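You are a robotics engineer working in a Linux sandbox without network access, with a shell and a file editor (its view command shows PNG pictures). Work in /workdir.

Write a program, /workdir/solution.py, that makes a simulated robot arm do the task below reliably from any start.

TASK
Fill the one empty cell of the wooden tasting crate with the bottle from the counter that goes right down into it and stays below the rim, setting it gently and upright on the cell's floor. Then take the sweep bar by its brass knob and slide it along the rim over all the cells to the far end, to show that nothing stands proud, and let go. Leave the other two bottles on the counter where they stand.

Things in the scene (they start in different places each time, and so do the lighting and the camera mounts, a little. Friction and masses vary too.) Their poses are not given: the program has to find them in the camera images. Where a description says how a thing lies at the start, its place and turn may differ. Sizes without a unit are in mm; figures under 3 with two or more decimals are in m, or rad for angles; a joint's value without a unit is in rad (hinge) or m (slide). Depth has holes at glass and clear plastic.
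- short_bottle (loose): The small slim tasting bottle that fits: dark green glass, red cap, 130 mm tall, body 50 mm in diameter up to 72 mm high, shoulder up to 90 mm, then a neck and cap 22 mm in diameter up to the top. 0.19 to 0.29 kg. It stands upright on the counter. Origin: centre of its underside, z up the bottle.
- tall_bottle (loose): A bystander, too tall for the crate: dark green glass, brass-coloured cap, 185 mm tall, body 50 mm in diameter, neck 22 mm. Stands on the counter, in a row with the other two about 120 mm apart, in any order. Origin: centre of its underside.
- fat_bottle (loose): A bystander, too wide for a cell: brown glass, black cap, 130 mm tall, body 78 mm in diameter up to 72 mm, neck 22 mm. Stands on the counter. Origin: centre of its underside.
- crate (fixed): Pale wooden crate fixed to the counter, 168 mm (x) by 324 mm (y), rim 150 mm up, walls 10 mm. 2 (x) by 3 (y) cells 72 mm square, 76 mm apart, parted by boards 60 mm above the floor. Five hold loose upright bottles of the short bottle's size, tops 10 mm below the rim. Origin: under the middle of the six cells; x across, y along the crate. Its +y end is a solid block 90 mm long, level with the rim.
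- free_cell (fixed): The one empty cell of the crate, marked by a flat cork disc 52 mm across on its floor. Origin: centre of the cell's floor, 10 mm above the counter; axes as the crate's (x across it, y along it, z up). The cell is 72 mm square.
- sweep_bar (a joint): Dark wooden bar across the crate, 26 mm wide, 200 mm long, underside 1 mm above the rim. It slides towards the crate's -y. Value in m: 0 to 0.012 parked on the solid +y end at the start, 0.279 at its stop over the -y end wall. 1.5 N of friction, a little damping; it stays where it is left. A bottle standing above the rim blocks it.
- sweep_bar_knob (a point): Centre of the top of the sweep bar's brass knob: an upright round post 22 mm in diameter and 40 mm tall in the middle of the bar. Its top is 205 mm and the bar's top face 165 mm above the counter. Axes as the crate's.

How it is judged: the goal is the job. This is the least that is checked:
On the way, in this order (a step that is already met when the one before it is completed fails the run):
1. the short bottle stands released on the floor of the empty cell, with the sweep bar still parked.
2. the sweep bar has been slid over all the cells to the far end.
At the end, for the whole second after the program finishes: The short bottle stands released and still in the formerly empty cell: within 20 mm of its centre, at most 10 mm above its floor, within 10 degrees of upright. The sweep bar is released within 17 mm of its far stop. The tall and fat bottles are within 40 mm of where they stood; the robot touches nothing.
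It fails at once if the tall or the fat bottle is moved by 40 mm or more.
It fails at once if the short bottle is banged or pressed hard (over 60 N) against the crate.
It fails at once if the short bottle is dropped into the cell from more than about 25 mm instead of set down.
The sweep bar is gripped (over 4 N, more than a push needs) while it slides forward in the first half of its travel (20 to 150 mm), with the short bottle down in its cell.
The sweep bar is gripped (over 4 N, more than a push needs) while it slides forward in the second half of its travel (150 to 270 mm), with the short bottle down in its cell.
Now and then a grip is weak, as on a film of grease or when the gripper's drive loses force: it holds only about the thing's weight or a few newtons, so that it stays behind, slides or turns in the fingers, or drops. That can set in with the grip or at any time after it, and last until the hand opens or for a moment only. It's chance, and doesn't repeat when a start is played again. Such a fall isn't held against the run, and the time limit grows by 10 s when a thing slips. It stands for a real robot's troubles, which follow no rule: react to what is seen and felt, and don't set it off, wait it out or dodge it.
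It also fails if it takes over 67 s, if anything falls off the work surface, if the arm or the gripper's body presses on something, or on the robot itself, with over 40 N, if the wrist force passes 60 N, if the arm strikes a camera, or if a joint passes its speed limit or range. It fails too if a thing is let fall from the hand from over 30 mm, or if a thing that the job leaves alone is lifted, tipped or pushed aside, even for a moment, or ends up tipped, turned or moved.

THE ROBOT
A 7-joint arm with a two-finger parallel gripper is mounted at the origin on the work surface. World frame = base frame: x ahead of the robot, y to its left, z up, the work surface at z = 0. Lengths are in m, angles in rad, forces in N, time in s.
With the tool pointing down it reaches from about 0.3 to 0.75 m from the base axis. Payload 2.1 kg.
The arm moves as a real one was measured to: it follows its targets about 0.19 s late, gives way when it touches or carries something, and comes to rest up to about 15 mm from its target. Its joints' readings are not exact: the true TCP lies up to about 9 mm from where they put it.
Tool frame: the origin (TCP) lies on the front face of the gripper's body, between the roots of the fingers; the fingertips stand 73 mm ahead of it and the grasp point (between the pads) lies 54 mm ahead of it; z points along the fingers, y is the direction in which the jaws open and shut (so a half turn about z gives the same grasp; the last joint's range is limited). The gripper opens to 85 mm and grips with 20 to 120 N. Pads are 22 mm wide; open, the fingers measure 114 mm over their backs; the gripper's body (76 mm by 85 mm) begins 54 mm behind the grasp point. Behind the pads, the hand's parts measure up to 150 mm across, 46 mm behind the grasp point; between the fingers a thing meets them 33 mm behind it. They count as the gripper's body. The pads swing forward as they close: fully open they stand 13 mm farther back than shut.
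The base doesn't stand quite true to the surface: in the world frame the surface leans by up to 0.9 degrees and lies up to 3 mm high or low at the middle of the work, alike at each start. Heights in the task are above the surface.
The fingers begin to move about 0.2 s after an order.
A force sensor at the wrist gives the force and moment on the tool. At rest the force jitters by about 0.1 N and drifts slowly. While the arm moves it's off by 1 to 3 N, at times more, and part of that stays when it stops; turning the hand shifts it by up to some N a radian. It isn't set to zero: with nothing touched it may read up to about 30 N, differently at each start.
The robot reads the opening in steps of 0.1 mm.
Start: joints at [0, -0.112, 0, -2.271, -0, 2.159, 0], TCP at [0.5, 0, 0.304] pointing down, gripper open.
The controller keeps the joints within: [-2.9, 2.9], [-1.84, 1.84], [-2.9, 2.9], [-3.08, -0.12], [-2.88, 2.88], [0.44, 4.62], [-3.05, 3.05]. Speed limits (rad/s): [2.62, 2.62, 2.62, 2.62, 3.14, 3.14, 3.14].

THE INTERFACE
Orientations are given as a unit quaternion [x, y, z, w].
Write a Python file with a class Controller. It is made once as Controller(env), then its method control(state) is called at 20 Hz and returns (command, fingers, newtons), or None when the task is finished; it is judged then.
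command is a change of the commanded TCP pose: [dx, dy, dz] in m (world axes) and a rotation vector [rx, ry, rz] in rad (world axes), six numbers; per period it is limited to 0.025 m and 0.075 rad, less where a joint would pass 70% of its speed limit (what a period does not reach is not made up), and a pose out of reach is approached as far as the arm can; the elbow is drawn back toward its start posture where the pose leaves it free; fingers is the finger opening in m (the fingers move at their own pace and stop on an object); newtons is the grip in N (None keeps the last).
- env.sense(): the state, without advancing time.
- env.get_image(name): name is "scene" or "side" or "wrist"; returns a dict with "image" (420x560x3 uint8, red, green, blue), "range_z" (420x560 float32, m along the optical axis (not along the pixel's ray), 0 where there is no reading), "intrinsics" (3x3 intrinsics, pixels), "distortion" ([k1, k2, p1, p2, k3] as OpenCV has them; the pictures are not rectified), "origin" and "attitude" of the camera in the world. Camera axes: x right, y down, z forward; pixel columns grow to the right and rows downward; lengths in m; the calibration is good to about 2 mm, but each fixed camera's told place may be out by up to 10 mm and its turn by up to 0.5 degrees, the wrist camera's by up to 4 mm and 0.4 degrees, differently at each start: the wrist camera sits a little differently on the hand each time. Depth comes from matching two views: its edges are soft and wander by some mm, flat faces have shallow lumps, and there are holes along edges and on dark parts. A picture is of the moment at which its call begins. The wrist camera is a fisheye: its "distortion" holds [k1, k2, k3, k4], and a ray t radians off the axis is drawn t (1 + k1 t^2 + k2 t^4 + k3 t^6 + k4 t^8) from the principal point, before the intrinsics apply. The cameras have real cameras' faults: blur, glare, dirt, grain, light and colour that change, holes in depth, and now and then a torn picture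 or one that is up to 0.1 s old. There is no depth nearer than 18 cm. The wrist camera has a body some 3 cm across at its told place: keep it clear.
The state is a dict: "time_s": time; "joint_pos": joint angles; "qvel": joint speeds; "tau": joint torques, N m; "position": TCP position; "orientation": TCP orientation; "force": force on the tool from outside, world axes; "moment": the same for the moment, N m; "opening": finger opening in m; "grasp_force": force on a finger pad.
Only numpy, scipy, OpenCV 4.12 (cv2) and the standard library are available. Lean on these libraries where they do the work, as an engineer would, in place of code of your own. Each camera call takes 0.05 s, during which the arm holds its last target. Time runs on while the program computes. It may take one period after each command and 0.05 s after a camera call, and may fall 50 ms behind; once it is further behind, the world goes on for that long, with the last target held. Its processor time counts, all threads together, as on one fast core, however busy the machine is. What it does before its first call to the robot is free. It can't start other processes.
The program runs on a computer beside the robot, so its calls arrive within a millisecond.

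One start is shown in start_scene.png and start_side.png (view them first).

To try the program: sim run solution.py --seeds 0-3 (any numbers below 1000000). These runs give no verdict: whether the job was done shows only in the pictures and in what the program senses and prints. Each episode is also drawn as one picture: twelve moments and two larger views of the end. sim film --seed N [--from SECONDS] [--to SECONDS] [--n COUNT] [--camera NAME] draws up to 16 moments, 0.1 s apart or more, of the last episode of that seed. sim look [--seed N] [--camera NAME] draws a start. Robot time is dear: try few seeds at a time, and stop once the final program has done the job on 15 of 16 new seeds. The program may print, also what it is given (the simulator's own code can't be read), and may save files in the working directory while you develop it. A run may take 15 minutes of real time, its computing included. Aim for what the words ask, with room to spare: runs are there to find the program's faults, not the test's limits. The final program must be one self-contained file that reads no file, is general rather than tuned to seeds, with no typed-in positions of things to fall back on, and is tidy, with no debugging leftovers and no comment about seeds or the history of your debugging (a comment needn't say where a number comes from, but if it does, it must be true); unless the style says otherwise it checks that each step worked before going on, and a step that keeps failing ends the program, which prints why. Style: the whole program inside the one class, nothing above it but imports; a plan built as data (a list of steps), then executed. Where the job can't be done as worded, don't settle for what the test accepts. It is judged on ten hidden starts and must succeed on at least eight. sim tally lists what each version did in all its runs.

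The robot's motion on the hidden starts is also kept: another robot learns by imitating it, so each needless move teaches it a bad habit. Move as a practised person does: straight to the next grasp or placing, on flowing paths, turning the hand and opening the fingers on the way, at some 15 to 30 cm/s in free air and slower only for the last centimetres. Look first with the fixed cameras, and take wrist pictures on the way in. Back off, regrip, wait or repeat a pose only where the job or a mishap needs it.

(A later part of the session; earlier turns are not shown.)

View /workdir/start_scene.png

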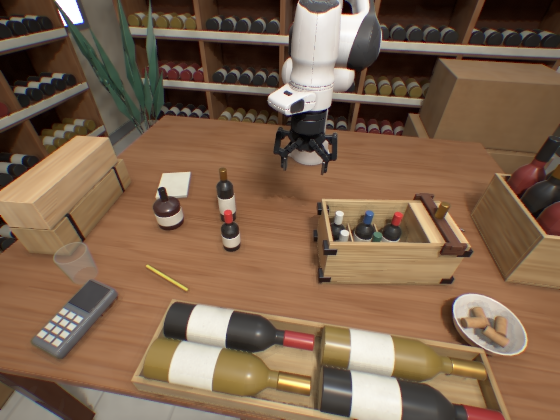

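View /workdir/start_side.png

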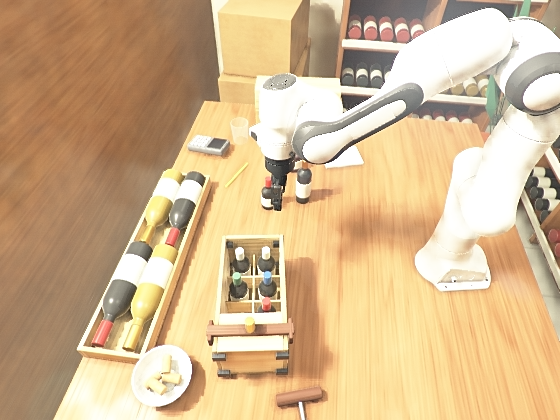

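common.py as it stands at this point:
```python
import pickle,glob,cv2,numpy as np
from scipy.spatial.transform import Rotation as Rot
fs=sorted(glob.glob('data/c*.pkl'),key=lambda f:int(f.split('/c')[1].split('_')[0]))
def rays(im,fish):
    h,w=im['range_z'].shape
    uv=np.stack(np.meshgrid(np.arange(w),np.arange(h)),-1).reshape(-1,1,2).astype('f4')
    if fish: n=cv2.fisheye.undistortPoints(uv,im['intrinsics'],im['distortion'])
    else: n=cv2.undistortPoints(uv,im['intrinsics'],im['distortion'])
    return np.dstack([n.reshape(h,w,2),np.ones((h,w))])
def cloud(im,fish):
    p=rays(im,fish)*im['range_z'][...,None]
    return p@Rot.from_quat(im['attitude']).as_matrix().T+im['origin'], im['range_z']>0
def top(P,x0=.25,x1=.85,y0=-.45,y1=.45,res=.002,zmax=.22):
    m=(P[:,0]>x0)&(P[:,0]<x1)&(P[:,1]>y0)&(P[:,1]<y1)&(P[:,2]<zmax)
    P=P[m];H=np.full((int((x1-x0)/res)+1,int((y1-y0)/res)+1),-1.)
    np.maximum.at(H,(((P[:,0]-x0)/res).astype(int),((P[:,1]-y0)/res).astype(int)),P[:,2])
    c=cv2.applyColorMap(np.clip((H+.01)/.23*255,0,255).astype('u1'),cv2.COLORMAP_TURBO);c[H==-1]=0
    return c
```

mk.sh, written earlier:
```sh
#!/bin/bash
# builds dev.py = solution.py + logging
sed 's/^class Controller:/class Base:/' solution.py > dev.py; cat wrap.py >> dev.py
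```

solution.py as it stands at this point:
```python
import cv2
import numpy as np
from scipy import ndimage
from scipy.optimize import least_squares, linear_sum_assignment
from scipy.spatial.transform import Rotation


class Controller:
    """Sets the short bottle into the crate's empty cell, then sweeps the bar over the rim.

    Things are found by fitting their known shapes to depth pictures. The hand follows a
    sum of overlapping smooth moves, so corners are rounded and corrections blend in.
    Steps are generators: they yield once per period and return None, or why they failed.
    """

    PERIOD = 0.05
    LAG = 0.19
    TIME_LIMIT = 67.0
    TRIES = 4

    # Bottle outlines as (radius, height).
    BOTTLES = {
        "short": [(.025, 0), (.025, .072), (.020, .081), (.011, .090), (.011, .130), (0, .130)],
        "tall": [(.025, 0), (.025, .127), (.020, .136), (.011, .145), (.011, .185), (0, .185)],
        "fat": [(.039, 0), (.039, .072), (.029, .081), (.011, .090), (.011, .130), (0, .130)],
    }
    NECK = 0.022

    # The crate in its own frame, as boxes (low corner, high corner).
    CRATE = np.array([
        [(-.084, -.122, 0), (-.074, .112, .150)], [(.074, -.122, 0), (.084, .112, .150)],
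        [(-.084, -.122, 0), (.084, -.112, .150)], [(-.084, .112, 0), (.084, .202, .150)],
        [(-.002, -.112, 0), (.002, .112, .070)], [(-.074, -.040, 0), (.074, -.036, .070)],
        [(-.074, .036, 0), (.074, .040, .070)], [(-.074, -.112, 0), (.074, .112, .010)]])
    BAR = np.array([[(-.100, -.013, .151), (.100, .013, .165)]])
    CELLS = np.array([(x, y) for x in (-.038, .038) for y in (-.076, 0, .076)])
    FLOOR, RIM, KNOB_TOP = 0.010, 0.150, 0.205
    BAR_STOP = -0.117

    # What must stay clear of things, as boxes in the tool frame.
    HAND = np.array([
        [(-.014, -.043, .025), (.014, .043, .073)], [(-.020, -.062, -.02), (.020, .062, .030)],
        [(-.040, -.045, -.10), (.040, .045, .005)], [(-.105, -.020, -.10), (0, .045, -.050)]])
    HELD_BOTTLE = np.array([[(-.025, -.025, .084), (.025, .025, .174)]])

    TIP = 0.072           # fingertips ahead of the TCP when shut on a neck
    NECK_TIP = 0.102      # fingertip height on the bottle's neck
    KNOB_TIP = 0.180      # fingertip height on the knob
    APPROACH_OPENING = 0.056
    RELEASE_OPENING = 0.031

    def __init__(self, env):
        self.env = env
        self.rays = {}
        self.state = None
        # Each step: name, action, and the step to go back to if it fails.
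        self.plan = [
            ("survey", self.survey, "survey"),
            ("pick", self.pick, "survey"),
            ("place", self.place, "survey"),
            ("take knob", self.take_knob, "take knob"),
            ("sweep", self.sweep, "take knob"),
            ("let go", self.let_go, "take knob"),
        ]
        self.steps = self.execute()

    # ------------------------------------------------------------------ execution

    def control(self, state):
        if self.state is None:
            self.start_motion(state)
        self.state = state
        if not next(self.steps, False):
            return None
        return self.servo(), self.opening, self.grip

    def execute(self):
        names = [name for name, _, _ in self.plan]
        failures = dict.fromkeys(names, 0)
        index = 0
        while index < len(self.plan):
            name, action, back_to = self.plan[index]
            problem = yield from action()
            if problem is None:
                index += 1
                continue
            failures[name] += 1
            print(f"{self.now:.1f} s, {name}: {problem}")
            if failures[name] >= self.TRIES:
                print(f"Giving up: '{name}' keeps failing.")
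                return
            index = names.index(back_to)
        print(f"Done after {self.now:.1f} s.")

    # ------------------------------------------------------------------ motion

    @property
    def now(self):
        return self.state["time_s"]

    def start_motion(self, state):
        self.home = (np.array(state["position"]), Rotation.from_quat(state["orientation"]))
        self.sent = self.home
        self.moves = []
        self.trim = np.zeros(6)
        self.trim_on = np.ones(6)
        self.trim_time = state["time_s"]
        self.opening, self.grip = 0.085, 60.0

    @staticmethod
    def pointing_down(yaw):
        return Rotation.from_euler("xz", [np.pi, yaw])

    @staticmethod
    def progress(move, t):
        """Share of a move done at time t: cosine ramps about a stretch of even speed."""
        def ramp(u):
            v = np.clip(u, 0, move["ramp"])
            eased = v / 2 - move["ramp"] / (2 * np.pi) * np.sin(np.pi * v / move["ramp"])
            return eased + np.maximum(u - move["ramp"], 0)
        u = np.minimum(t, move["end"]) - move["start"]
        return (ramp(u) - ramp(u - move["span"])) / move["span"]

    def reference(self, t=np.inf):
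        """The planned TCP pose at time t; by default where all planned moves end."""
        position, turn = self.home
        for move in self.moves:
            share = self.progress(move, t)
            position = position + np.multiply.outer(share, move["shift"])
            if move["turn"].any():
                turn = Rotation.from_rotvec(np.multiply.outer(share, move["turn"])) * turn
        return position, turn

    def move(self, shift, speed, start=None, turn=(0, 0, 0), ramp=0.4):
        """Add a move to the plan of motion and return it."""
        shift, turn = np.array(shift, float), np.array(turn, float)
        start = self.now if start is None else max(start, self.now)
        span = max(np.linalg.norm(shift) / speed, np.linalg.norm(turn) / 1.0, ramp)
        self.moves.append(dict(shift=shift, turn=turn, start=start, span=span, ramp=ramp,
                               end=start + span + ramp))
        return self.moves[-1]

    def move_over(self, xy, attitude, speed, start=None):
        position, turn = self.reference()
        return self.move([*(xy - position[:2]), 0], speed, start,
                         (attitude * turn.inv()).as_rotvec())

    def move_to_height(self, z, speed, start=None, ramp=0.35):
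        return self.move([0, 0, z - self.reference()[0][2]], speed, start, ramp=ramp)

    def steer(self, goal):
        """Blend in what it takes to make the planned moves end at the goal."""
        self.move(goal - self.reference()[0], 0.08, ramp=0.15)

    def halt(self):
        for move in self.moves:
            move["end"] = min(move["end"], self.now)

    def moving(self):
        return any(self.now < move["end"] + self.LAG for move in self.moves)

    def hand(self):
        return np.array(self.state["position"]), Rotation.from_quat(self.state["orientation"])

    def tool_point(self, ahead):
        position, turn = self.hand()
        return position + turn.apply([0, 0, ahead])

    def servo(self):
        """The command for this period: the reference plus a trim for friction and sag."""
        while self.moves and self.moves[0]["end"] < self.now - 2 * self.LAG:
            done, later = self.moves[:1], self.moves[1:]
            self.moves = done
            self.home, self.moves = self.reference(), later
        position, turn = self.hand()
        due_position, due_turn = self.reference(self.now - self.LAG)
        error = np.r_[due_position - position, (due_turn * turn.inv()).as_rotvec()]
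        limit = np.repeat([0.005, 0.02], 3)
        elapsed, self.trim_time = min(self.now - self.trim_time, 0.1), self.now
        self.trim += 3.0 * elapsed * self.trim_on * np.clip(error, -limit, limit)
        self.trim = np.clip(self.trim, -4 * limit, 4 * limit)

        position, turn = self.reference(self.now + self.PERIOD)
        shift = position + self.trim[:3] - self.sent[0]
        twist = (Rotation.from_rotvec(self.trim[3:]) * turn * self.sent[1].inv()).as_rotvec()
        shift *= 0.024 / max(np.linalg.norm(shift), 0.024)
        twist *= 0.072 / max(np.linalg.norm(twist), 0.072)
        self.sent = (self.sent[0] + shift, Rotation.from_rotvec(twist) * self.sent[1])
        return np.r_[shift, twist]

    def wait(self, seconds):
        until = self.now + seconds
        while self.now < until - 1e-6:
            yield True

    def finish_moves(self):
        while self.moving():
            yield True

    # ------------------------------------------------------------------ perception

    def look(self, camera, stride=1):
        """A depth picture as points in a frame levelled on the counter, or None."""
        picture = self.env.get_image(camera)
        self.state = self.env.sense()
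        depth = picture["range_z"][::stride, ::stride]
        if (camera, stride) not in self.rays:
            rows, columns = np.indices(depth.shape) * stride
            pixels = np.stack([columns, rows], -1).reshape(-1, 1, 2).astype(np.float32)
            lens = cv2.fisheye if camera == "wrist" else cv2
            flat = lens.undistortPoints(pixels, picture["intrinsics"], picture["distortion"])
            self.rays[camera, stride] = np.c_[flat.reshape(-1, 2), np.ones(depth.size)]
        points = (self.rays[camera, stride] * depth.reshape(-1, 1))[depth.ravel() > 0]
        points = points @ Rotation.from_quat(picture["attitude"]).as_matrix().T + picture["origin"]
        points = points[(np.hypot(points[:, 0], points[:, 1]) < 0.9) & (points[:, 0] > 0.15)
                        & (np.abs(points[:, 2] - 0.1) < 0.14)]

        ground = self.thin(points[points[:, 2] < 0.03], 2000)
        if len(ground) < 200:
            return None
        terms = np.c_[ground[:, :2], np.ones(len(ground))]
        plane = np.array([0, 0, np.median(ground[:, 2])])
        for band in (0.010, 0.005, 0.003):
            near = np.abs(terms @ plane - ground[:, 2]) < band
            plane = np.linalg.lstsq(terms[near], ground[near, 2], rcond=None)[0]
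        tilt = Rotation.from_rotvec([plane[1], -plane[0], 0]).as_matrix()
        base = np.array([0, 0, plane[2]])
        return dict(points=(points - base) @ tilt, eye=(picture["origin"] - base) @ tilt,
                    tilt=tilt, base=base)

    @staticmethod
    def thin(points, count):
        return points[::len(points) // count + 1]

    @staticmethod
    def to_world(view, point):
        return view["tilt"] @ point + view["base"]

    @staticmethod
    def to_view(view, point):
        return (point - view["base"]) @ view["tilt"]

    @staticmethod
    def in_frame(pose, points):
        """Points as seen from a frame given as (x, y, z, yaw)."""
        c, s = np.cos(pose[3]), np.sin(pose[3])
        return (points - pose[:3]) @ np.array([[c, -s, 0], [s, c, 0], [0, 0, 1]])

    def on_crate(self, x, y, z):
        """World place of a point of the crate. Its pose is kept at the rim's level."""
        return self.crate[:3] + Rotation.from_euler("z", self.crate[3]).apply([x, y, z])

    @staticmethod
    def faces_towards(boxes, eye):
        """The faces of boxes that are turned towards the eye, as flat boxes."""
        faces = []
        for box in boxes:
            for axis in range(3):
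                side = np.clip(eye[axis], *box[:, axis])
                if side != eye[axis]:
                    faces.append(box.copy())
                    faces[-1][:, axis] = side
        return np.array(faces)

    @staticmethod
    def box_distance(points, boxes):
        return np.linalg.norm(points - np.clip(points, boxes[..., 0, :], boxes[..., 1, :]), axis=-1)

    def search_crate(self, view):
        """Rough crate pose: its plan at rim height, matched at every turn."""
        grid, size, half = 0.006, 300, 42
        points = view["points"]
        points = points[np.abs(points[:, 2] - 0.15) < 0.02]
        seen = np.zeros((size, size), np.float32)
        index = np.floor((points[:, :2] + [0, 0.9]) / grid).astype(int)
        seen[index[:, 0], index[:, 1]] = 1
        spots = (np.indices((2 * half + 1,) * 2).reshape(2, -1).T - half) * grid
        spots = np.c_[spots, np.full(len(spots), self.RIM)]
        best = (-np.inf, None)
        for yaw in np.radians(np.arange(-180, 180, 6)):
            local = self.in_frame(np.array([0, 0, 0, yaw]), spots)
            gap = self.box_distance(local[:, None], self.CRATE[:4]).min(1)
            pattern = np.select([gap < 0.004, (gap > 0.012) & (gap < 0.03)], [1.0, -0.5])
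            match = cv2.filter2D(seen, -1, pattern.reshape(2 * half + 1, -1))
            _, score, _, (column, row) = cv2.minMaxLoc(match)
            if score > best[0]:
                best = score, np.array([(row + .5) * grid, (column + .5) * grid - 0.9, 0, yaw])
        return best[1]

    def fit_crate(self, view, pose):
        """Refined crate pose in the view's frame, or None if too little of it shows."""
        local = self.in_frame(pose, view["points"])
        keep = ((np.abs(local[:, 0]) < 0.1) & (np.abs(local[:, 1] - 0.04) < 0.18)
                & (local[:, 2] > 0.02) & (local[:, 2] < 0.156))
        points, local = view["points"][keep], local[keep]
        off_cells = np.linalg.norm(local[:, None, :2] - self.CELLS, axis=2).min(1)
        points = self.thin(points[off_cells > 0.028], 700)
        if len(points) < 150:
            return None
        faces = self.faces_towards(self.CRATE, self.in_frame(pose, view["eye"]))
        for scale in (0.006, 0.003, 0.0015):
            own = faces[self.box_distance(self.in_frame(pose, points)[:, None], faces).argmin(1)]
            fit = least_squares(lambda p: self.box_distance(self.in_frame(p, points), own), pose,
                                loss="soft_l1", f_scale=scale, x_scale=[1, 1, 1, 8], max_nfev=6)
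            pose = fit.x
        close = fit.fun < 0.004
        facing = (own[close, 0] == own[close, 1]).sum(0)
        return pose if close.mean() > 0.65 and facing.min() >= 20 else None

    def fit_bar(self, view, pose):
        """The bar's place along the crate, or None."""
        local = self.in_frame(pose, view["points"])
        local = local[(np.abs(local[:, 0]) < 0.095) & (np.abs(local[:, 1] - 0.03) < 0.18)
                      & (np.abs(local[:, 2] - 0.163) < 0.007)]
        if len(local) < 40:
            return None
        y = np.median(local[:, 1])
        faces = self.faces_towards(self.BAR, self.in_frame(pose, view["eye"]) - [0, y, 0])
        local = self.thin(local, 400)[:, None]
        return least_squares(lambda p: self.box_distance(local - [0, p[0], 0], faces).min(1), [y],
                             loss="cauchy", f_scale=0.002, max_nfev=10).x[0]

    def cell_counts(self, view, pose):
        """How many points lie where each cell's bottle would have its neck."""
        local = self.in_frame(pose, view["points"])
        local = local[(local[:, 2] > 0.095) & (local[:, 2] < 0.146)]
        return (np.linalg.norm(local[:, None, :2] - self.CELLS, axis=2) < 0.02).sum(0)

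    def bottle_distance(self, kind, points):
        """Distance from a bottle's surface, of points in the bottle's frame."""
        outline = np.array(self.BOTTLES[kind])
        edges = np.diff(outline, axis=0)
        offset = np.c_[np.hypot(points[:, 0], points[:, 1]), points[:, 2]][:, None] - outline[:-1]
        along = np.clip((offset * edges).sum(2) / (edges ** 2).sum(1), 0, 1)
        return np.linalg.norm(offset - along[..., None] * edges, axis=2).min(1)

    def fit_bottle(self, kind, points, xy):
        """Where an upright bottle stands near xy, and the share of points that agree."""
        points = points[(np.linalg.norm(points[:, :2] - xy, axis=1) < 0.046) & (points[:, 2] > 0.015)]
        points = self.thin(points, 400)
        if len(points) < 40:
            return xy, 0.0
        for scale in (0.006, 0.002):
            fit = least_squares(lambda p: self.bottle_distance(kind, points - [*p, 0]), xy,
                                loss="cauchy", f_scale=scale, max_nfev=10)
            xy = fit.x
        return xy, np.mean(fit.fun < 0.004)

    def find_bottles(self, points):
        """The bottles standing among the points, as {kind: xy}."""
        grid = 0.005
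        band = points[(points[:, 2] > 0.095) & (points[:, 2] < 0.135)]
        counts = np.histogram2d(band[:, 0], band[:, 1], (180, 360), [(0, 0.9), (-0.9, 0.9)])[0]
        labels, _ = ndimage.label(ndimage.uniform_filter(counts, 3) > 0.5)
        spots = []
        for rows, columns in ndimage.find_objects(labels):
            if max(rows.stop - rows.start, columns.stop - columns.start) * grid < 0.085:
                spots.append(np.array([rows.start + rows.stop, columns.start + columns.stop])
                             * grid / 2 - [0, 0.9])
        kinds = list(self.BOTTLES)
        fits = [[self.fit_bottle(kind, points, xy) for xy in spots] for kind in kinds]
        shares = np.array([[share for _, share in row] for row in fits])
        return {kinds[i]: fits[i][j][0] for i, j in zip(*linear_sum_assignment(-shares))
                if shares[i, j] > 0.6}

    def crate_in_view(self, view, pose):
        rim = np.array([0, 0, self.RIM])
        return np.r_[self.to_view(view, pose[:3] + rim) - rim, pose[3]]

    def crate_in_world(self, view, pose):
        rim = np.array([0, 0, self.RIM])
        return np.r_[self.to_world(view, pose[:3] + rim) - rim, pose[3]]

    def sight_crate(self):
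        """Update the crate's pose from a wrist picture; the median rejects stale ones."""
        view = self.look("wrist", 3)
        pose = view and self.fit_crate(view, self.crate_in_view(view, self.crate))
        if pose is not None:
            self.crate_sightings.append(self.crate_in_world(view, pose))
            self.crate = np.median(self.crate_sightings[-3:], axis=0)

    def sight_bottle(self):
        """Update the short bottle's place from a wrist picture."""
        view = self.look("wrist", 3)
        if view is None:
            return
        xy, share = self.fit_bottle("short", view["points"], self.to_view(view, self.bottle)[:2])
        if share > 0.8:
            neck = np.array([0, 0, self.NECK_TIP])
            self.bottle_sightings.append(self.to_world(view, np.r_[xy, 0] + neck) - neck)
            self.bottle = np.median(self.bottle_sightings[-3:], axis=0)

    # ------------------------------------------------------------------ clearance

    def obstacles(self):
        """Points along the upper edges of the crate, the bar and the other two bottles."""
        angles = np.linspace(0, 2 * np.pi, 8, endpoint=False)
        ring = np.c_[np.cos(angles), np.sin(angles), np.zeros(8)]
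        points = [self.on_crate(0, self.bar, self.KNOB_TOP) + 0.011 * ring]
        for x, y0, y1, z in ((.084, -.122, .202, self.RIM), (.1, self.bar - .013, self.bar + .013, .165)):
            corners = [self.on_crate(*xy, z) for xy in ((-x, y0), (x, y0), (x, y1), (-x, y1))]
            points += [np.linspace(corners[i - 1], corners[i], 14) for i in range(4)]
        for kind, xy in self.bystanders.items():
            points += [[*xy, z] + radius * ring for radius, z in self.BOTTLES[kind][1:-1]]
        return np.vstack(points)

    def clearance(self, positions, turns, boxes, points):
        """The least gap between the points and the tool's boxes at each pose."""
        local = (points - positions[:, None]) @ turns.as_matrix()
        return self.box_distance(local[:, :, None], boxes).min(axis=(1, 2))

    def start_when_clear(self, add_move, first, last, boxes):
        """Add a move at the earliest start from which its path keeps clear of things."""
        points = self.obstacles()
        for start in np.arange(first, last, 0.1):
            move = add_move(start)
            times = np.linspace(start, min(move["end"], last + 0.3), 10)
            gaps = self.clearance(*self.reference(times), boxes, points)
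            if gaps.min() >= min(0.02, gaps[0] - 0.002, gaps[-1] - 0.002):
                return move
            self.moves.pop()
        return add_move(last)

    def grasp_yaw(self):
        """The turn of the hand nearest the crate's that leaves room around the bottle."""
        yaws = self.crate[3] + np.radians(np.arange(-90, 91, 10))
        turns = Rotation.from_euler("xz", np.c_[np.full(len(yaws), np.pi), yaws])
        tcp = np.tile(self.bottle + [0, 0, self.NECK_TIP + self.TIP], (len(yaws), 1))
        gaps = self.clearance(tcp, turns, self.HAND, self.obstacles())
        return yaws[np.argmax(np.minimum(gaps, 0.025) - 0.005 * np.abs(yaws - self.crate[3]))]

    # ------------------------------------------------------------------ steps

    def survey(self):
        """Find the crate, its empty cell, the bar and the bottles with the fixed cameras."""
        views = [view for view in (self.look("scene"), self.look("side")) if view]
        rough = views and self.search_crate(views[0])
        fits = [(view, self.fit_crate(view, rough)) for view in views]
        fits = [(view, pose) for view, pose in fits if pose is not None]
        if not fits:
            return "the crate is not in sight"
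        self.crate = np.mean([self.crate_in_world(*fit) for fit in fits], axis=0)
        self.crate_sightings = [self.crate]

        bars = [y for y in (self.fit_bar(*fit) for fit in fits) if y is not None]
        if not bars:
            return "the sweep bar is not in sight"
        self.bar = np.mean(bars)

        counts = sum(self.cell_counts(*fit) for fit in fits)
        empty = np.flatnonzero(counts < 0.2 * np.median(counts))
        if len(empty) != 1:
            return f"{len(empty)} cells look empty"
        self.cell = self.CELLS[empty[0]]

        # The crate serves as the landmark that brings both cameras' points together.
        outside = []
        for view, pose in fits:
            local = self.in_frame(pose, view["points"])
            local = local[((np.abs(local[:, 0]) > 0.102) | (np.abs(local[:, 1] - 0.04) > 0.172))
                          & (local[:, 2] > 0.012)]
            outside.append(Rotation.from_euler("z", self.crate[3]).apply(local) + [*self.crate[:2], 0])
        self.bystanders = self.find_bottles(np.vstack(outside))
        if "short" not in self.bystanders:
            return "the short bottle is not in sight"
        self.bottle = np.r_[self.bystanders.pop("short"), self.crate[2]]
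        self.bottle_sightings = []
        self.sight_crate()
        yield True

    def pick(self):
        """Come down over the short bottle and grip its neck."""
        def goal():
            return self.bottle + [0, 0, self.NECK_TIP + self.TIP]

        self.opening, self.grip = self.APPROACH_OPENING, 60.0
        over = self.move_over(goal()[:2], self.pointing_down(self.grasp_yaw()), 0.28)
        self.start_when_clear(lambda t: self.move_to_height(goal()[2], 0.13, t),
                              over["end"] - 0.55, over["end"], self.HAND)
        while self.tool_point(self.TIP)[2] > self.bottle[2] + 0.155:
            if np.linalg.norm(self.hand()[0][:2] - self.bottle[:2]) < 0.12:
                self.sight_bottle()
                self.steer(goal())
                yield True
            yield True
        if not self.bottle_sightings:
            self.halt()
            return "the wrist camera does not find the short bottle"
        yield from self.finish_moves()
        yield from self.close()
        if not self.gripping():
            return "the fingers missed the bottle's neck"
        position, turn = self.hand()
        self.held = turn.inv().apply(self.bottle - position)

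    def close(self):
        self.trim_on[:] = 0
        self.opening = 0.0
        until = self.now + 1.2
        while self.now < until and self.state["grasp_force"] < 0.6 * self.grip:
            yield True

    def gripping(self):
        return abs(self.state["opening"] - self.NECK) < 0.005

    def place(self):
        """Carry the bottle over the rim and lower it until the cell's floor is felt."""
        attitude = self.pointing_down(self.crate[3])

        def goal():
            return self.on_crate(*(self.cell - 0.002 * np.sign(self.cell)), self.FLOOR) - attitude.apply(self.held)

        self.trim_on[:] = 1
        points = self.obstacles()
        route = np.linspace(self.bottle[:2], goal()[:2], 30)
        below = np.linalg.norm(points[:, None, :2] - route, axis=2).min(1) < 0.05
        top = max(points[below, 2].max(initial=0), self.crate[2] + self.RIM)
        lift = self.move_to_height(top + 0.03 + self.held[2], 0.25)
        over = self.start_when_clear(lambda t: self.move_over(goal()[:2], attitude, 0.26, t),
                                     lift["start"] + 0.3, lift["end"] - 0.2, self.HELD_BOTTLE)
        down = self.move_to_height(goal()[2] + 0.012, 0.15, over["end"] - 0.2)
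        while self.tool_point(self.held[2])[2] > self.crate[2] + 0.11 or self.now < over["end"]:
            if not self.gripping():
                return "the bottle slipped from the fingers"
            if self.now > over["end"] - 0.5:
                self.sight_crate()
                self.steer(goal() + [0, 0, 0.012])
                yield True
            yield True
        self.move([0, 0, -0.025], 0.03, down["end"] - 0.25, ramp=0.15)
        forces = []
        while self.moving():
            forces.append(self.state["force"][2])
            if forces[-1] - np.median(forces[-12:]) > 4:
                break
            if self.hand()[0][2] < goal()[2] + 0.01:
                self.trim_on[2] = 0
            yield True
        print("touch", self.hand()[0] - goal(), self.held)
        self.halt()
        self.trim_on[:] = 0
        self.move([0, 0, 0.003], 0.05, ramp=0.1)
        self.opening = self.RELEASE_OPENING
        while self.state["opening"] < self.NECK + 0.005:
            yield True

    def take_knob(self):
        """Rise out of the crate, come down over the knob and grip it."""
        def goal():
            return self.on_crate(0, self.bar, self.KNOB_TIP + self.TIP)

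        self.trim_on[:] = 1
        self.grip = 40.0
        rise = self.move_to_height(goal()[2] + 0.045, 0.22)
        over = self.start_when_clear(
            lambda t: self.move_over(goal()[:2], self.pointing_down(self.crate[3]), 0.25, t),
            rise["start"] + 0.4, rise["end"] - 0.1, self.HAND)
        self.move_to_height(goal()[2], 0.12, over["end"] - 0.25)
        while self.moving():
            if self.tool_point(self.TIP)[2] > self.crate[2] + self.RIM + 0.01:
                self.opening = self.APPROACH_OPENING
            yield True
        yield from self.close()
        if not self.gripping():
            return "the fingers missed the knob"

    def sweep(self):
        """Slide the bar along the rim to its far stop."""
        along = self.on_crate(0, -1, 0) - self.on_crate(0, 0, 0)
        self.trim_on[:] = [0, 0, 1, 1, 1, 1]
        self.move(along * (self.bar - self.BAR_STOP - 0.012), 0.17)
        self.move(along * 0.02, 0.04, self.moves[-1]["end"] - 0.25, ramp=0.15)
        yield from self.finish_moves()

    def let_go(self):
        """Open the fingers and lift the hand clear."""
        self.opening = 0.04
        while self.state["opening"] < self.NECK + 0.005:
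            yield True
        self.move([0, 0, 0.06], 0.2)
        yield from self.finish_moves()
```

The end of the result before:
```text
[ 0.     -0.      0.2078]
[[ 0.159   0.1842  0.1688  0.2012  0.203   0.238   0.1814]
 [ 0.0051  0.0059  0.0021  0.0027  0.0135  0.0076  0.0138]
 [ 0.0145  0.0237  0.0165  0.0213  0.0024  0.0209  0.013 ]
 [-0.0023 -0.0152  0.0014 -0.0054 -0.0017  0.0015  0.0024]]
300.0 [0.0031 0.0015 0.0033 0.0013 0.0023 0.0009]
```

```bash
cd /workdir; cat >> ident.py <<'E'
img=np.full((1400,1800,3),255,'u1')
for k,r in enumerate(runs[:2]):
    p=np.array([.5,0,.304]);R=Rot.from_quat([1,0,0,0]);T=[];E=[];V=[]
    for s,c in r:
        J=jac(s['joint_pos'],s['position']);e=np.r_[p-s['position'],(R*Rot.from_quat(s['orientation']).inv()).as_rotvec()]
        T.append(s['time_s']);E.append(np.linalg.pinv(J)@e);V.append(s['qvel'])
        p=p+c[:3];R=Rot.from_rotvec(c[3:])*R
    T,E,V=map(np.array,(T,E,V));Ac=np.gradient(V,T,axis=0)
    for j in range(7):
        y0=100+200*j;cv2.line(img,(0,y0),(1800,y0),(200,200,200))
        for y,col in(((E[:,j]-.19*V[:,j])*2500,(0,0,255)),(V[:,j]*120,(255,0,0)),(Ac[:,j]*2500*.018,(0,170,0))):
            cv2.polylines(img,[np.c_[k*1100+T*60,y0-y].astype('i4')],False,col)
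cv2.imwrite('pics/j.png',img)
E
python3 ident.py >/dev/null
```

View /workdir/pics/j.png

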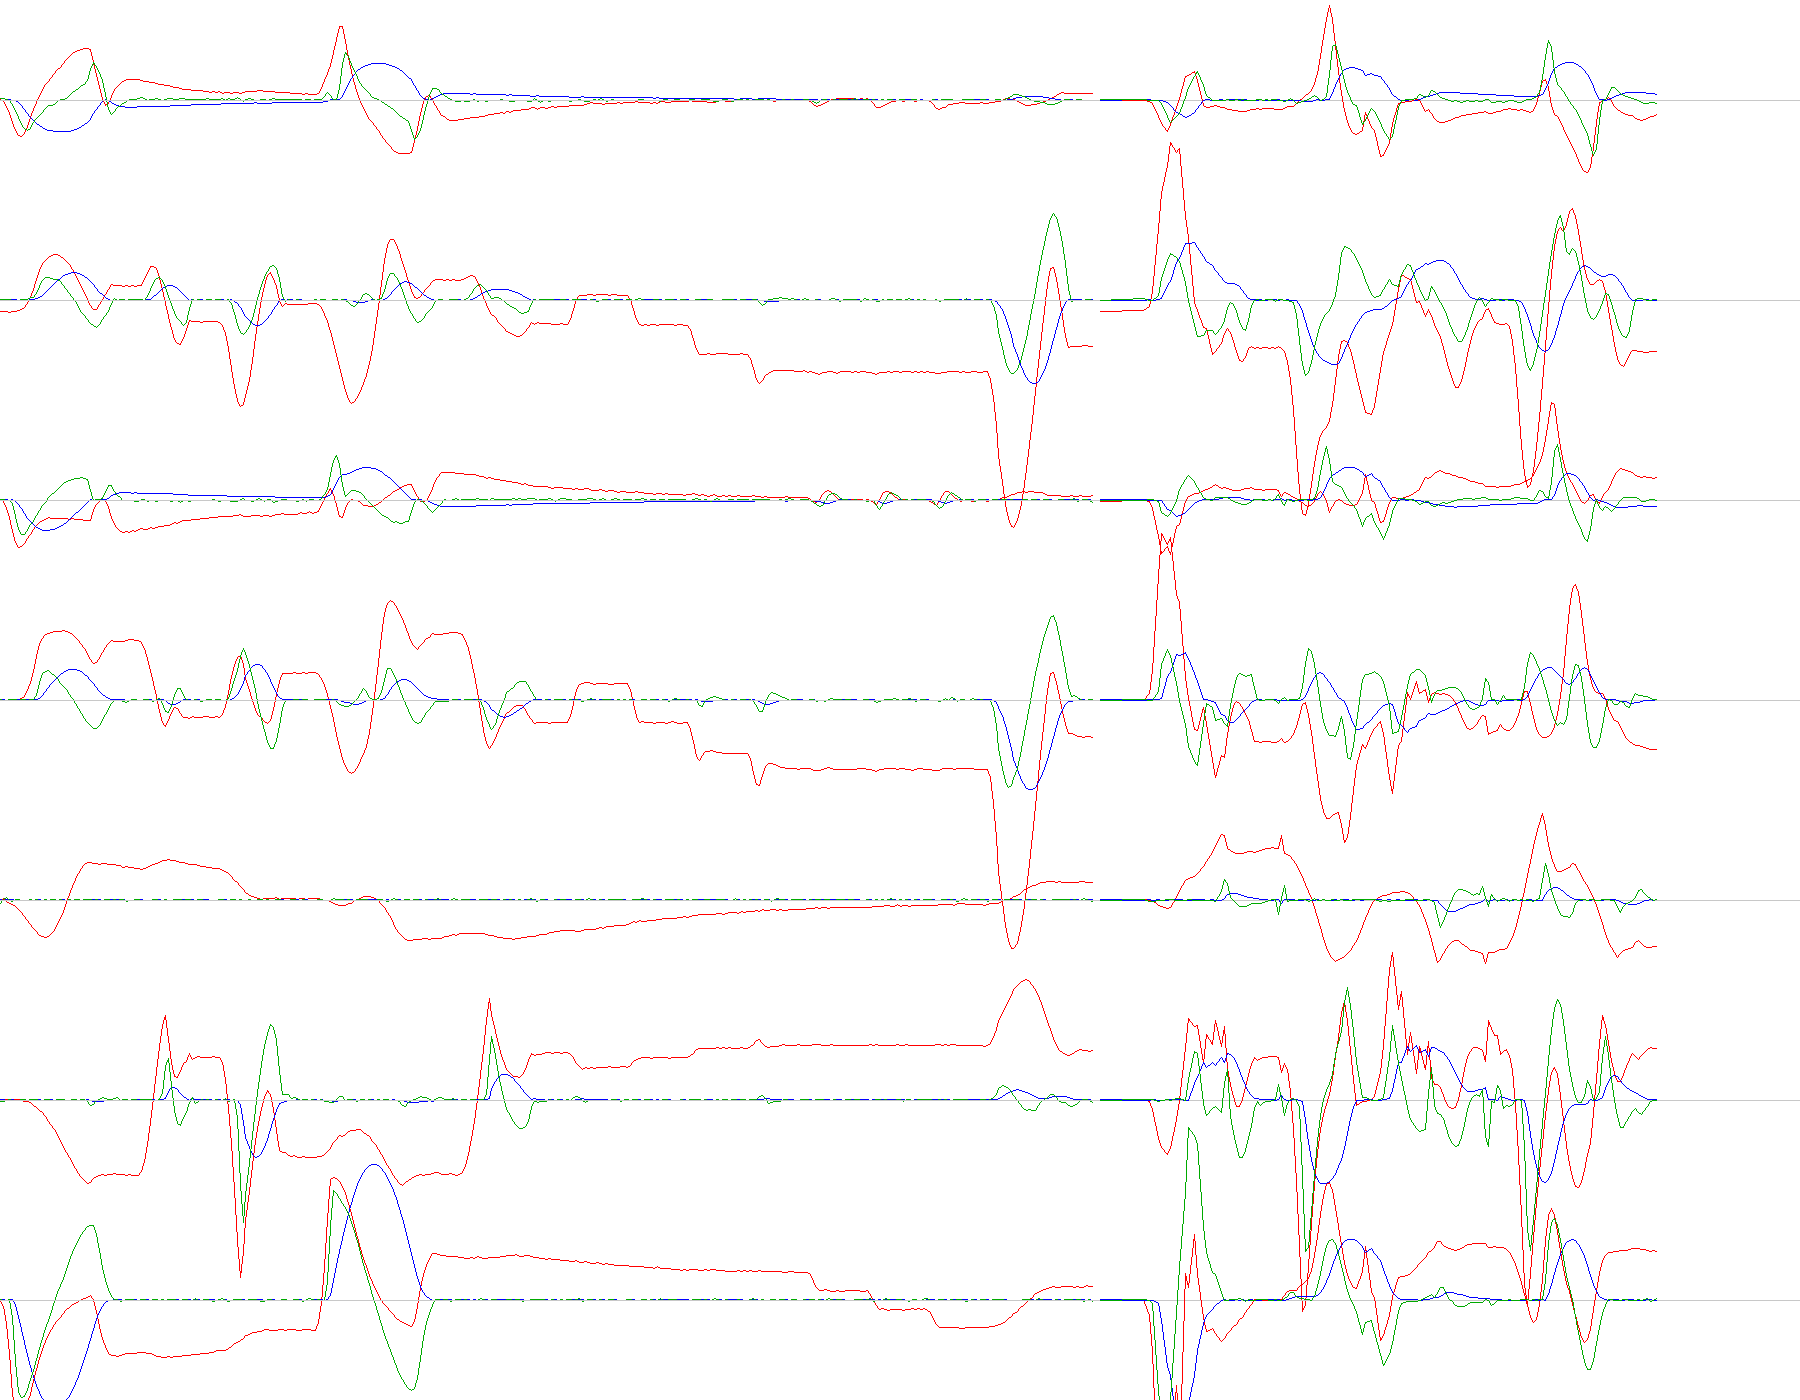

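```bash
cd /workdir; sed -n '1,/^st=runs/p' ident.py > id2.py; cat >> id2.py <<'E'
from scipy.optimize import least_squares
Js=[];Es=[];V=[];Ac=[];Ld=[];Ms=[]
for r in runs:
    p=np.array([.5,0,.304]);R=Rot.from_quat([1,0,0,0])
    for i,(s,c) in enumerate(r[:-1]):
        if i>0 and abs(r[i+1][0]['time_s']-r[i-1][0]['time_s']-.1)<1e-3:
            Js.append(jac(s['joint_pos'],s['position']));Es.append(np.r_[p-s['position'],(R*Rot.from_quat(s['orientation']).inv()).as_rotvec()])
            V.append(s['qvel']);Ac.append((r[i+1][0]['qvel']-r[i-1][0]['qvel'])/.1);Ld.append(float(s['grasp_force']>10))
        p=p+c[:3];R=Rot.from_rotvec(c[3:])*R
Js,Es,V,Ac,Ld=map(np.array,(Js,Es,V,Ac,Ld));W=np.array([1,1,1,.2,.2,.2])
stuck=abs(V)<.008;ok=stuck.sum(1)<4
Js,Es,V,Ac,Ld,stuck=[a[ok] for a in(Js,Es,V,Ac,Ld,stuck)]
Kq=np.array([40,30,50,25,35,25,10.])
def solve(kt,kr,out=False):
    K=np.diag(Kq)+Js.transpose(0,2,1)@(np.repeat([kt,kr],3)[:,None]*Js);C=W[:,None]*(Js@np.linalg.inv(K));Jw=W[:,None]*Js
    Cs=C*stuck[:,None];P=np.eye(6)-Cs@np.linalg.pinv(Cs)
    mv=lambda M,v:(M@v[...,None])
    Jt=Js[:,:3]
    X=np.concatenate([C*np.sign(V)[:,None],C*V[:,None],C*Ac[:,None],C,mv(Jw,V),mv(Jw,Ac),mv(C,Js[:,2]),mv(C,Js[:,2]*Ld[:,None]),C@Jt.transpose(0,2,1)@mv(Jt,Ac)],2)
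    A=(P@X).reshape(-1,X.shape[2]);B=mv(P,W*Es).ravel();x=np.linalg.solve(A.T@A+1e-7*np.eye(A.shape[1]),A.T@B)
    if out: print(x[:28].reshape(4,7),x[28:])
    return (A@x-B).reshape(-1,6).std(0)*1e3
for kt in(0,400,750,1500):
    for kr in(0,15,40): print(kt,kr,solve(kt,kr))
solve(750,15,1);solve(400,15,1)
E
python3 id2.py
```

```text
[ 0.     -0.      0.2078]
0 0 [3.1608 1.5676 2.6845 1.1999 2.2753 0.9644]
0 15 [4.328  1.6682 2.5114 0.8433 1.939  0.5758]
0 40 [3.3566 1.4621 2.2293 1.0555 2.8087 0.6889]
400 0 [2.2321 1.6502 2.7002 0.9108 1.2838 0.7894]
400 15 [1.99   1.5201 2.3257 0.7359 1.0218 0.7868]
400 40 [1.7909 1.5141 2.0288 0.7216 0.7269 1.1337]
750 0 [2.4773 1.7755 2.8743 0.9802 1.4762 0.7978]
750 15 [2.1901 1.6654 2.636  0.7758 1.3086 0.5526]
750 40 [1.9151 1.5957 2.2819 0.7754 1.1015 0.7993]
1500 0 [2.87   1.9662 3.0568 1.1261 1.5947 0.8114]
1500 15 [2.5875 1.8439 2.9216 0.9063 1.5683 0.4675]
1500 40 [2.256  1.7622 2.6878 0.8596 1.4771 0.5162]
[[ 1.14    2.124   1.5622  0.5406  0.7057  0.7416  0.2352]
 [ 5.2245  1.4223 -3.7381  3.3828  2.596   0.7461  0.5819]
 [-0.571   1.4165 -0.6393  0.6036  0.3606  0.2183  0.14  ]
 [-0.144   0.3198 -0.8915 -1.4581  0.0325 -0.381  -0.007 ]] [ 0.1597  0.0014  5.6225  4.1123 13.879 ]
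[[ 0.6941  1.4578  1.0163  0.4527  0.7187  0.8172  0.2064]
 [ 6.2677  2.3423  2.0531  4.092   3.123   0.7866  0.8541]
 [ 0.0245  1.3552  0.3162  0.69    0.3793  0.3966  0.2083]
 [ 0.1986  0.0818 -0.8061 -0.9895  0.0771 -0.2209 -0.0031]] [ 0.1433 -0.0042  3.4063  2.4999  9.723 ]
```

```bash
cd /workdir; cat > t2.py <<'E'
from common import *
from solution import Controller
from scipy.optimize import least_squares
np.set_printoptions(precision=1,suppress=True,linewidth=200)
c=Controller(None)
for f in glob.glob('logs/*.pkl'):
    D=pickle.load(open(f,'rb'));print(f,D['log'][-1]['held']*1e3)
    for n,st,p in D['pics']:
        if n!='wrist':continue
        R=Rot.from_quat(st['orientation']);m=R.inv().apply(p['origin']-st['position'])*1e3
        if st['grasp_force']<10: print(m);continue
        P,ok=cloud(p,1);P=P[::3,::3][ok[::3,::3]];P=R.inv().apply(P-st['position'])
        P=P[(np.hypot(P[:,0],P[:,1])<.04)&(P[:,2]<.17)]
        def res(x):
            return np.r_[c.bottle_distance('short',Rot.from_euler('y',x[3]).apply(P-x[:3])*[1,1,-1]),0.1*(x[2]-.171),0.01*x[3]]
        x=np.array([0,0,.171,0])
        for s in(.004,.0015):r=least_squares(res,x,loss='cauchy',f_scale=s,x_scale=[1,1,1,10],max_nfev=10);x=r.x
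        print(m,len(P),x*[1e3,1e3,1e3,57.3],np.mean(r.fun<.002))
E
python3 t2.py
```

```text
logs/3705.pkl [ -1.9   1.2 171.3]
[-83.8 -23.1 -69.7]
[-83.8 -23.1 -69.7]
[-83.8 -23.1 -69.7]
[-83.8 -23.1 -69.7]
[-83.8 -23.1 -69.7]
[-83.8 -23.1 -69.7]
[-83.8 -23.1 -69.7]
[-83.8 -23.1 -69.7]
[-83.8 -23.1 -69.7]
[-83.8 -23.1 -69.7]
[-83.8 -23.1 -69.7] 292 [ -1.9   3.  171.5   0.2] 0.9965986394557823
[-83.8 -23.1 -69.7] 288 [ -1.9   3.  171.8   0.1] 0.993103448275862
[-83.8 -23.1 -69.7] 290 [ -1.9   3.  171.6   0.3] 0.9965753424657534
[-83.8 -23.1 -69.7] 285 [ -2.    3.  171.7   0.3] 1.0
[-83.8 -23.1 -69.7] 298 [ -2.    2.9 171.7   0.2] 0.9933333333333333
[-83.8 -23.1 -69.7] 294 [ -1.9   3.  171.5   0.1] 0.9966216216216216
[-83.8 -23.1 -69.7] 313 [ -2.3   3.1 171.7   0.6] 0.9206349206349206
[-83.8 -23.1 -69.7] 338 [ -2.2   3.  171.5   0.4] 0.861764705882353
logs/3706.pkl [ -3.4   2.2 170.1]
[-83.8 -23.1 -69.7]
[-83.8 -23.1 -69.7]
[-83.8 -23.1 -69.7]
[-83.8 -23.1 -69.7]
[-83.8 -23.1 -69.7]
[-83.8 -23.1 -69.7]
[-83.8 -23.1 -69.7]
[-83.8 -23.1 -69.7] 233 [ -3.5   0.8 171.2   0.1] 0.9914893617021276
[-83.8 -23.1 -69.7] 266 [ -3.4   0.8 171.    0.1] 0.9850746268656716
[-83.8 -23.1 -69.7] 192 [ -3.3   0.8 171.6   0.1] 0.9845360824742269
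[-83.8 -23.1 -69.7] 238 [ -3.5   0.7 171.3   0.2] 1.0
[-83.8 -23.1 -69.7] 259 [ -3.3   0.7 171.6  -0.1] 0.9923371647509579
[-83.8 -23.1 -69.7] 270 [ -3.4   0.7 171.5   0.1] 0.9926470588235294
[-83.8 -23.1 -69.7] 265 [ -3.2   0.8 171.4  -0.1] 0.9176029962546817
[-83.8 -23.1 -69.7] 308 [ -3.4   0.7 171.1   0. ] 0.867741935483871
```

```bash
cd /workdir; python3 - <<'E'
s=open('solution.py').read()
def rep(a,b):
    global s
    assert s.count(a)==1,a
    s=s.replace(a,b)
rep('''        self.state = None
''','''        self.state = None
        self.cell = None
        self.seated = False
''')
rep('''"take knob"),
            ("sweep", self.sweep, "take knob"),
            ("let go", self.let_go, "take knob"),''','''"survey"),
            ("sweep", self.sweep, "survey"),
            ("let go", self.let_go, "survey"),''')
rep('''            index = names.index(back_to)
''','''            yield from self.back_off()
            index = names.index(back_to)
''')
rep("NECK_TIP = 0.102","NECK_TIP = 0.104")
rep('''    def moving(self):''','''    def rest_here(self):
        """Drop the planned moves and take the place where the hand is for the reference."""
        self.home, self.moves = (self.hand()[0], self.reference(self.now)[1]), []

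    def moving(self):''')
rep('''        limit = np.repeat([0.005, 0.02], 3)
''','''        limit = np.repeat([0.004, 0.015], 3)
        error = self.trim_on * np.clip(error, -limit, limit)
''')
rep('''        self.trim += 3.0 * elapsed * self.trim_on * np.clip(error, -limit, limit)
        self.trim = np.clip(self.trim, -4 * limit, 4 * limit)
''','''        self.trim = np.clip(self.trim + 2.5 * elapsed * error, -5 * limit, 5 * limit)
        trim = self.trim + 0.6 * error
''')
rep("position + self.trim[:3] - self","position + trim[:3] - self")
rep("from_rotvec(self.trim[3:])","from_rotvec(trim[3:])")
rep('''        picture = self.env.get_image(camera)
''','''        self.state = self.env.sense()
        hand = self.hand()
        picture = self.env.get_image(camera)
''')
rep('''        points = points[(np.hypot(points[:, 0], points[:, 1]) < 0.9) & (points[:, 0] > 0.15)
                        & (np.abs(points[:, 2] - 0.1) < 0.14)]
''','''        points = points[(np.hypot(points[:, 0], points[:, 1]) < 0.9) & (points[:, 0] > 0.15)
                        & (np.abs(points[:, 2] - 0.15) < 0.19)]
''')
rep("tilt=tilt, base=base)","tilt=tilt, base=base, hand=hand)")
rep("return view[\"tilt\"] @ point + view[\"base\"]","return point @ view[\"tilt\"].T + view[\"base\"]")
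rep("def fit_bottle(self, kind, points, xy):","def fit_bottle(self, kind, points, xy, radius=0.046):")
rep("axis=1) < 0.046)","axis=1) < radius)")
rep('''    def sight_crate(self):''','''    def sight_crate(self, view):''')
rep('''        view = self.look("wrist", 3)
        pose = view''','''        pose = view''')
rep('''    def sight_bottle(self):''','''    def sight_bottle(self, view):''')
rep('''        view = self.look("wrist", 3)
        if view is None:''','''        if view is None:''')
rep('''    # ------------------------------------------------------------------ clearance
''','''    def sight_held(self, view):
        """Update where the bottle's foot is in the tool frame and how it has turned in the fingers."""
        if view is None:
            return
        position, turn = view["hand"]
        points = turn.inv().apply(self.to_world(view, view["points"]) - position)

        def in_bottle(pose, points):
            return Rotation.from_euler("y", -pose[3]).apply(points - pose[:3]) * [1, -1, -1]

        local = in_bottle(self.held, points)
        points = self.thin(points[(np.hypot(local[:, 0], local[:, 1]) < 0.036) & (local[:, 2] > 0)], 300)
        if len(points) < 60:
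            return
        pose = self.held
        for scale in (0.005, 0.0015):
            fit = least_squares(lambda p: np.r_[self.bottle_distance("short", in_bottle(p, points)),
                                                (p - self.held) * [0, 0, 0.1, 0.01]],
                                pose, loss="cauchy", f_scale=scale, x_scale=[1, 1, 1, 10], max_nfev=8)
            pose = fit.x
        if np.mean(fit.fun < 0.002) > 0.75:
            self.held = pose

    # ------------------------------------------------------------------ clearance
''')
s=s[:s.index("    def survey(self):")]
s+='''    def survey(self):
        """Find the crate, its empty cell, the bar and the bottles with the fixed cameras."""
        views = [view for view in (self.look("scene"), self.look("side")) if view]
        rough = views and self.search_crate(views[0])
        fits = [(view, self.fit_crate(view, rough)) for view in views]
        fits = [(view, pose) for view, pose in fits if pose is not None]
        if not fits:
            return "the crate is not in sight"
        landmark = np.mean([self.crate_in_world(*fit) for fit in fits], axis=0)
        if self.cell is None:
            self.crate, self.crate_sightings = landmark, []
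        self.sight_crate(self.look("wrist", 3))

        bars = [y for y in (self.fit_bar(*fit) for fit in fits) if y is not None]
        if not bars:
            return "the sweep bar is not in sight"
        self.bar = np.mean(bars)

        # The crate serves as the landmark that brings the cameras' points together.
        outside = []
        for view, pose in fits:
            local = self.in_frame(pose, view["points"])
            local = local[((np.abs(local[:, 0]) > 0.102) | (np.abs(local[:, 1] - 0.04) > 0.172))
                          & (local[:, 2] > 0.012) & (local[:, 2] < 0.2)]
            outside.append(Rotation.from_euler("z", self.crate[3]).apply(local) + [*self.crate[:2], 0])
        self.bystanders = self.find_bottles(np.vstack(outside))
        short = self.bystanders.pop("short", None)

        counts = sum(self.cell_counts(*fit) for fit in fits)
        empty = np.flatnonzero(counts < 0.2 * np.median(counts))
        self.seated = self.cell is not None and len(empty) == 0 and short is None
        if self.seated:
            return None
        if len(empty) != 1:
            return f"{len(empty)} cells look empty"
        self.cell = self.CELLS[empty[0]]
        if short is None:
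            return "the short bottle is not standing on the counter"
        self.bottle, self.bottle_sightings = np.r_[short, self.crate[2]], []
        yield from ()

    def pick(self):
        """Come down over the short bottle and grip its neck."""
        if self.seated:
            return None

        def goal():
            return self.bottle + [0, 0, self.NECK_TIP + self.TIP]

        self.opening, self.grip = self.APPROACH_OPENING, 60.0
        over = self.move_over(goal()[:2], self.pointing_down(self.grasp_yaw()), 0.27)
        self.start_when_clear(lambda t: self.move_to_height(goal()[2], 0.13, t),
                              over["end"] - 0.5, over["end"], self.HAND)
        while self.tool_point(self.TIP)[2] > self.bottle[2] + 0.16:
            if np.linalg.norm(self.hand()[0][:2] - self.bottle[:2]) < 0.1:
                self.sight_bottle(self.look("wrist", 3))
                self.steer(goal())
                yield from self.wait(0.1)
            yield True
        if not self.bottle_sightings:
            return "the wrist camera does not find the short bottle"
        problem = yield from self.close_on_arrival()
        position, turn = self.hand()
        self.held = np.r_[turn.inv().apply(self.bottle - position), 0]
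        return problem

    def place(self):
        """Carry the bottle over the rim and lower it until the cell's floor is felt."""
        if self.seated:
            return None
        attitude = self.pointing_down(self.crate[3])

        def goal():
            spot = self.cell - 0.002 * np.sign(self.cell)    # a little more room for the fingers
            return self.on_crate(*spot, self.FLOOR) - attitude.apply(self.held[:3])

        self.trim_on[:] = 1
        points = self.obstacles()
        route = np.linspace(self.bottle[:2], goal()[:2], 30)
        below = np.linalg.norm(points[:, None, :2] - route, axis=2).min(1) < 0.05
        top = max(points[below, 2].max(initial=0), self.crate[2] + self.RIM)
        lift = self.move_to_height(top + 0.03 + self.held[2], 0.23)
        over = self.start_when_clear(lambda t: self.move_over(goal()[:2], attitude, 0.24, t),
                                     lift["start"] + 0.4, lift["end"] - 0.2, self.HELD_BOTTLE)
        down = self.move_to_height(goal()[2] + 0.012, 0.15, over["end"] - 0.2)
        next_look = self.now + 0.3
        while self.hand()[0][2] > goal()[2] + 0.1 or self.now < over["end"]:
            if not self.gripping():
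                return "the bottle slipped from the fingers"
            if self.now >= next_look:
                next_look = self.now + 0.19
                view = self.look("wrist", 3)
                self.sight_held(view)
                if self.now > over["end"] - 0.7:
                    self.sight_crate(view)
                    self.steer(goal() + [0, 0, 0.012])
            yield True

        self.move([0, 0, -0.022], 0.035, down["end"] - 0.3, ramp=0.15)
        forces = []
        while self.moving():
            if not self.gripping():
                return "the bottle slipped from the fingers"
            forces.append(self.state["force"][2])
            height = self.hand()[0][2] - goal()[2]
            if forces[-1] - np.median(forces[-12:]) > (3.5 if height < 0.008 else 7.0):
                break
            self.trim_on[2] = height > 0.01
            yield True
        self.rest_here()
        print("touch", (self.hand()[0] - goal()).round(4), self.held.round(4))
        if height > 0.008:
            return f"the bottle is held up {1000 * height:.0f} mm above the floor"
        yield from self.release(self.RELEASE_OPENING)

    def take_knob(self):
        """Rise out of the crate, check the bottle on the way, and come down on the knob."""
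        def goal():
            return self.on_crate(0, self.bar, self.KNOB_TIP + self.TIP)

        self.trim_on[:] = 1
        self.grip = 40.0
        rise = self.move_to_height(goal()[2] + 0.045, 0.2)
        over = self.start_when_clear(
            lambda t: self.move_over(goal()[:2], self.pointing_down(self.crate[3]), 0.24, t),
            rise["start"] + 0.4, rise["end"] - 0.1, self.HAND)
        self.move_to_height(goal()[2], 0.11, over["end"] - 0.2)
        while self.tool_point(self.TIP)[2] < self.crate[2] + self.RIM + 0.02:
            yield True
        self.opening = self.APPROACH_OPENING
        while self.now < over["end"]:
            view = self.look("wrist", 3)
            self.sight_crate(view)
            self.steer(goal())
            if view and not self.seated:
                centre = self.to_view(view, self.on_crate(*self.cell, self.FLOOR))
                xy, share = self.fit_bottle("short", view["points"] - [0, 0, centre[2]], centre[:2], 0.03)
                self.seated = share > 0.7
                print("seated", (xy - centre[:2]).round(4), share)
            yield from self.wait(0.15)
        if not self.seated:
            return "the bottle is not seen standing in its cell"
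        return (yield from self.close_on_arrival())

    def sweep(self):
        """Slide the bar along the rim until its far stop is felt, giving way to its guides."""
        along = self.on_crate(0, -1, 0) - self.on_crate(0, 0, 0)

        def to_go():
            return (self.on_crate(0, self.BAR_STOP, 0) - self.tool_point(0.06)) @ along

        self.rest_here()
        slide = self.move(along * (to_go() - 0.008), 0.17)
        self.move(along * 0.022, 0.04, slide["end"] - 0.3, ramp=0.15)
        while self.moving():
            force = self.state["force"] - self.free_force
            drag = -force @ along
            if not self.gripping() or self.state["grasp_force"] < 8:
                return "the grip on the knob gave way"
            if drag > (7 if to_go() < 0.01 else 20):
                break
            across = force + drag * along
            across -= np.clip(across, -1.5, 1.5)
            behind = (self.reference(self.now - self.LAG)[0] - self.hand()[0]) @ along
            self.trim[:3] += self.PERIOD * (0.002 * across + 2 * np.clip(behind, -.004, .004) * along)
            yield True
        self.rest_here()
        print("stop", to_go(), drag)
        if to_go() > 0.01:
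            return f"the bar is blocked {1000 * to_go():.0f} mm short of its stop"

    def let_go(self):
        """Open the fingers, lift the hand clear and see that the bar has stayed at its stop."""
        yield from self.release(0.036)
        self.trim_on[:] = 1
        self.move([0, 0, 0.06], 0.17, ramp=0.35)
        yield from self.finish_moves()
        view = self.look("scene")
        pose = view and self.fit_crate(view, self.crate_in_view(view, self.crate))
        bar = None if pose is None else self.fit_bar(view, pose)
        print("bar", bar)
        if bar is None or bar - self.BAR_STOP > 0.01:
            return "the bar is not seen at its far stop"

    # ------------------------------------------------------------------ fingers

    def gripping(self):
        return abs(self.state["opening"] - self.NECK) < 0.005

    def close_on_arrival(self):
        """Close on a neck or the knob so that the pads meet it just as the hand comes to rest."""
        arrival = max([move["end"] for move in self.moves], default=self.now)
        yield from self.wait(arrival - self.now)
        self.opening = 0.0
        while self.state["opening"] > self.NECK + 0.008 and self.now < arrival + 1.0:
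            self.free_force = np.array(self.state["force"])
            yield True
        self.trim_on[:] = 0
        until = self.now + 0.5
        while self.state["grasp_force"] < 0.6 * self.grip:
            if self.now > until:
                return "the grip is weak" if self.gripping() else "the fingers closed on nothing"
            yield True
        return None if self.gripping() else "the fingers closed on the wrong thing"

    def release(self, opening):
        self.trim_on[:] = 0
        self.opening = opening
        until = self.now + 1.0
        while self.state["opening"] < self.NECK + 0.003 and self.now < until:
            yield True

    def back_off(self):
        """After a mishap: let go and rise to where the cameras can see."""
        self.halt()
        yield from self.release(self.RELEASE_OPENING)
        self.trim_on[:] = 1
        self.move_to_height(max(self.reference()[0][2], 0.31), 0.2)
        yield from self.finish_moves()
'''
open('solution.py','w').write(s)
E
./mk.sh; sim run dev.py --seeds 2-7
```

```text
seed 2: ran (14.97 s, 0.62 s of it while the program computed)
  peaks (forces smoothed over 0.04 s; joint_speed as a share of its limit): {'wrist_N': 7.7, 'joint_speed': 0.28}
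  printed:
    touch [ 0.0006  0.0015 -0.0012] [-0.0018  0.0013  0.1734 -0.0029]
    seated [0.0013 0.0049] 1.0
    stop -0.0011519440160277226 11.983495641929885
    bar -0.11690082194421786
    Done after 13.6 s.
    log logs/6890.pkl
seed 3: ran (14.87 s, 0.62 s of it while the program computed)
  peaks (forces smoothed over 0.04 s; joint_speed as a share of its limit): {'wrist_N': 7.37, 'joint_speed': 0.44}
  printed:
    touch [ 0.0004 -0.0005  0.0002] [-0.0035  0.0005  0.1735 -0.0187]
    seated [-0.0004 -0.0005] 1.0
    stop 0.0006193354345455254 8.84435082889241
    bar -0.11634465028321647
    Done after 13.5 s.
    log logs/6891.pkl
seed 4: ran (15.13 s, 0.58 s of it while the program computed)
  peaks (forces smoothed over 0.04 s; joint_speed as a share of its limit): {'wrist_N': 7.97, 'joint_speed': 0.24}
  printed:
    touch [ 0.0008  0.0006 -0.0014] [-0.001   0.0013  0.1739  0.0026]
    seated [0.005  0.0017] 0.9950248756218906
    stop -0.0014484007859591466 7.022829347969803
    bar -0.11675712455609685
    Done after 13.8 s.
    log logs/6894.pkl
seed 5: ran (14.63 s, 0.68 s of it while the program computed)
  peaks (forces smoothed over 0.04 s; joint_speed as a share of its limit): {'wrist_N': 8.46, 'joint_speed': 0.24}
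  printed:
    touch [ 0.0008  0.0009 -0.0006] [ 0.0002 -0.0003  0.1752  0.0024]
    seated [-0.0024 -0.0002] 0.9895833333333334
    stop -0.0012381758069384108 7.692339352762069
    bar -0.115093740899413
    Done after 13.2 s.
    log logs/6897.pkl
seed 6: ran (14.62 s, 0.53 s of it while the program computed)
  peaks (forces smoothed over 0.04 s; joint_speed as a share of its limit): {'wrist_N': 7.16, 'joint_speed': 0.23}
  printed:
    touch [ 0.0004  0.0008 -0.0017] [-0.0009  0.0002  0.1741  0.0063]
    seated [0.0029 0.0012] 0.996
    stop -0.002851214138795554 8.619191493264285
    bar -0.11765720084208348
    Done after 13.3 s.
    log logs/12391.pkl
seed 7: ran (16.28 s, 0.58 s of it while the program computed)
  peaks (forces smoothed over 0.04 s; joint_speed as a share of its limit): {'wrist_N': 8.04, 'joint_speed': 0.3}
  printed:
    touch [ 0.0015  0.0005 -0.0011] [-0.0021  0.0018  0.1738 -0.0016]
    seated [0.0056 0.001 ] 1.0
    stop -0.00037924447393992993 7.31801803647967
    bar -0.11564706285246601
    Done after 14.9 s.
    log logs/12447.pkl
seed 2 drawn, picture: /workdir/pics/film_21_2.png
seed 3 drawn, picture: /workdir/pics/film_21_3.png
seed 4 drawn, picture: /workdir/pics/film_21_4.png
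seed 5 drawn, picture: /workdir/pics/film_21_5.png
seed 6 drawn, picture: /workdir/pics/film_21_6.png
seed 7 drawn, picture: /workdir/pics/film_21_7.png
6 run
```

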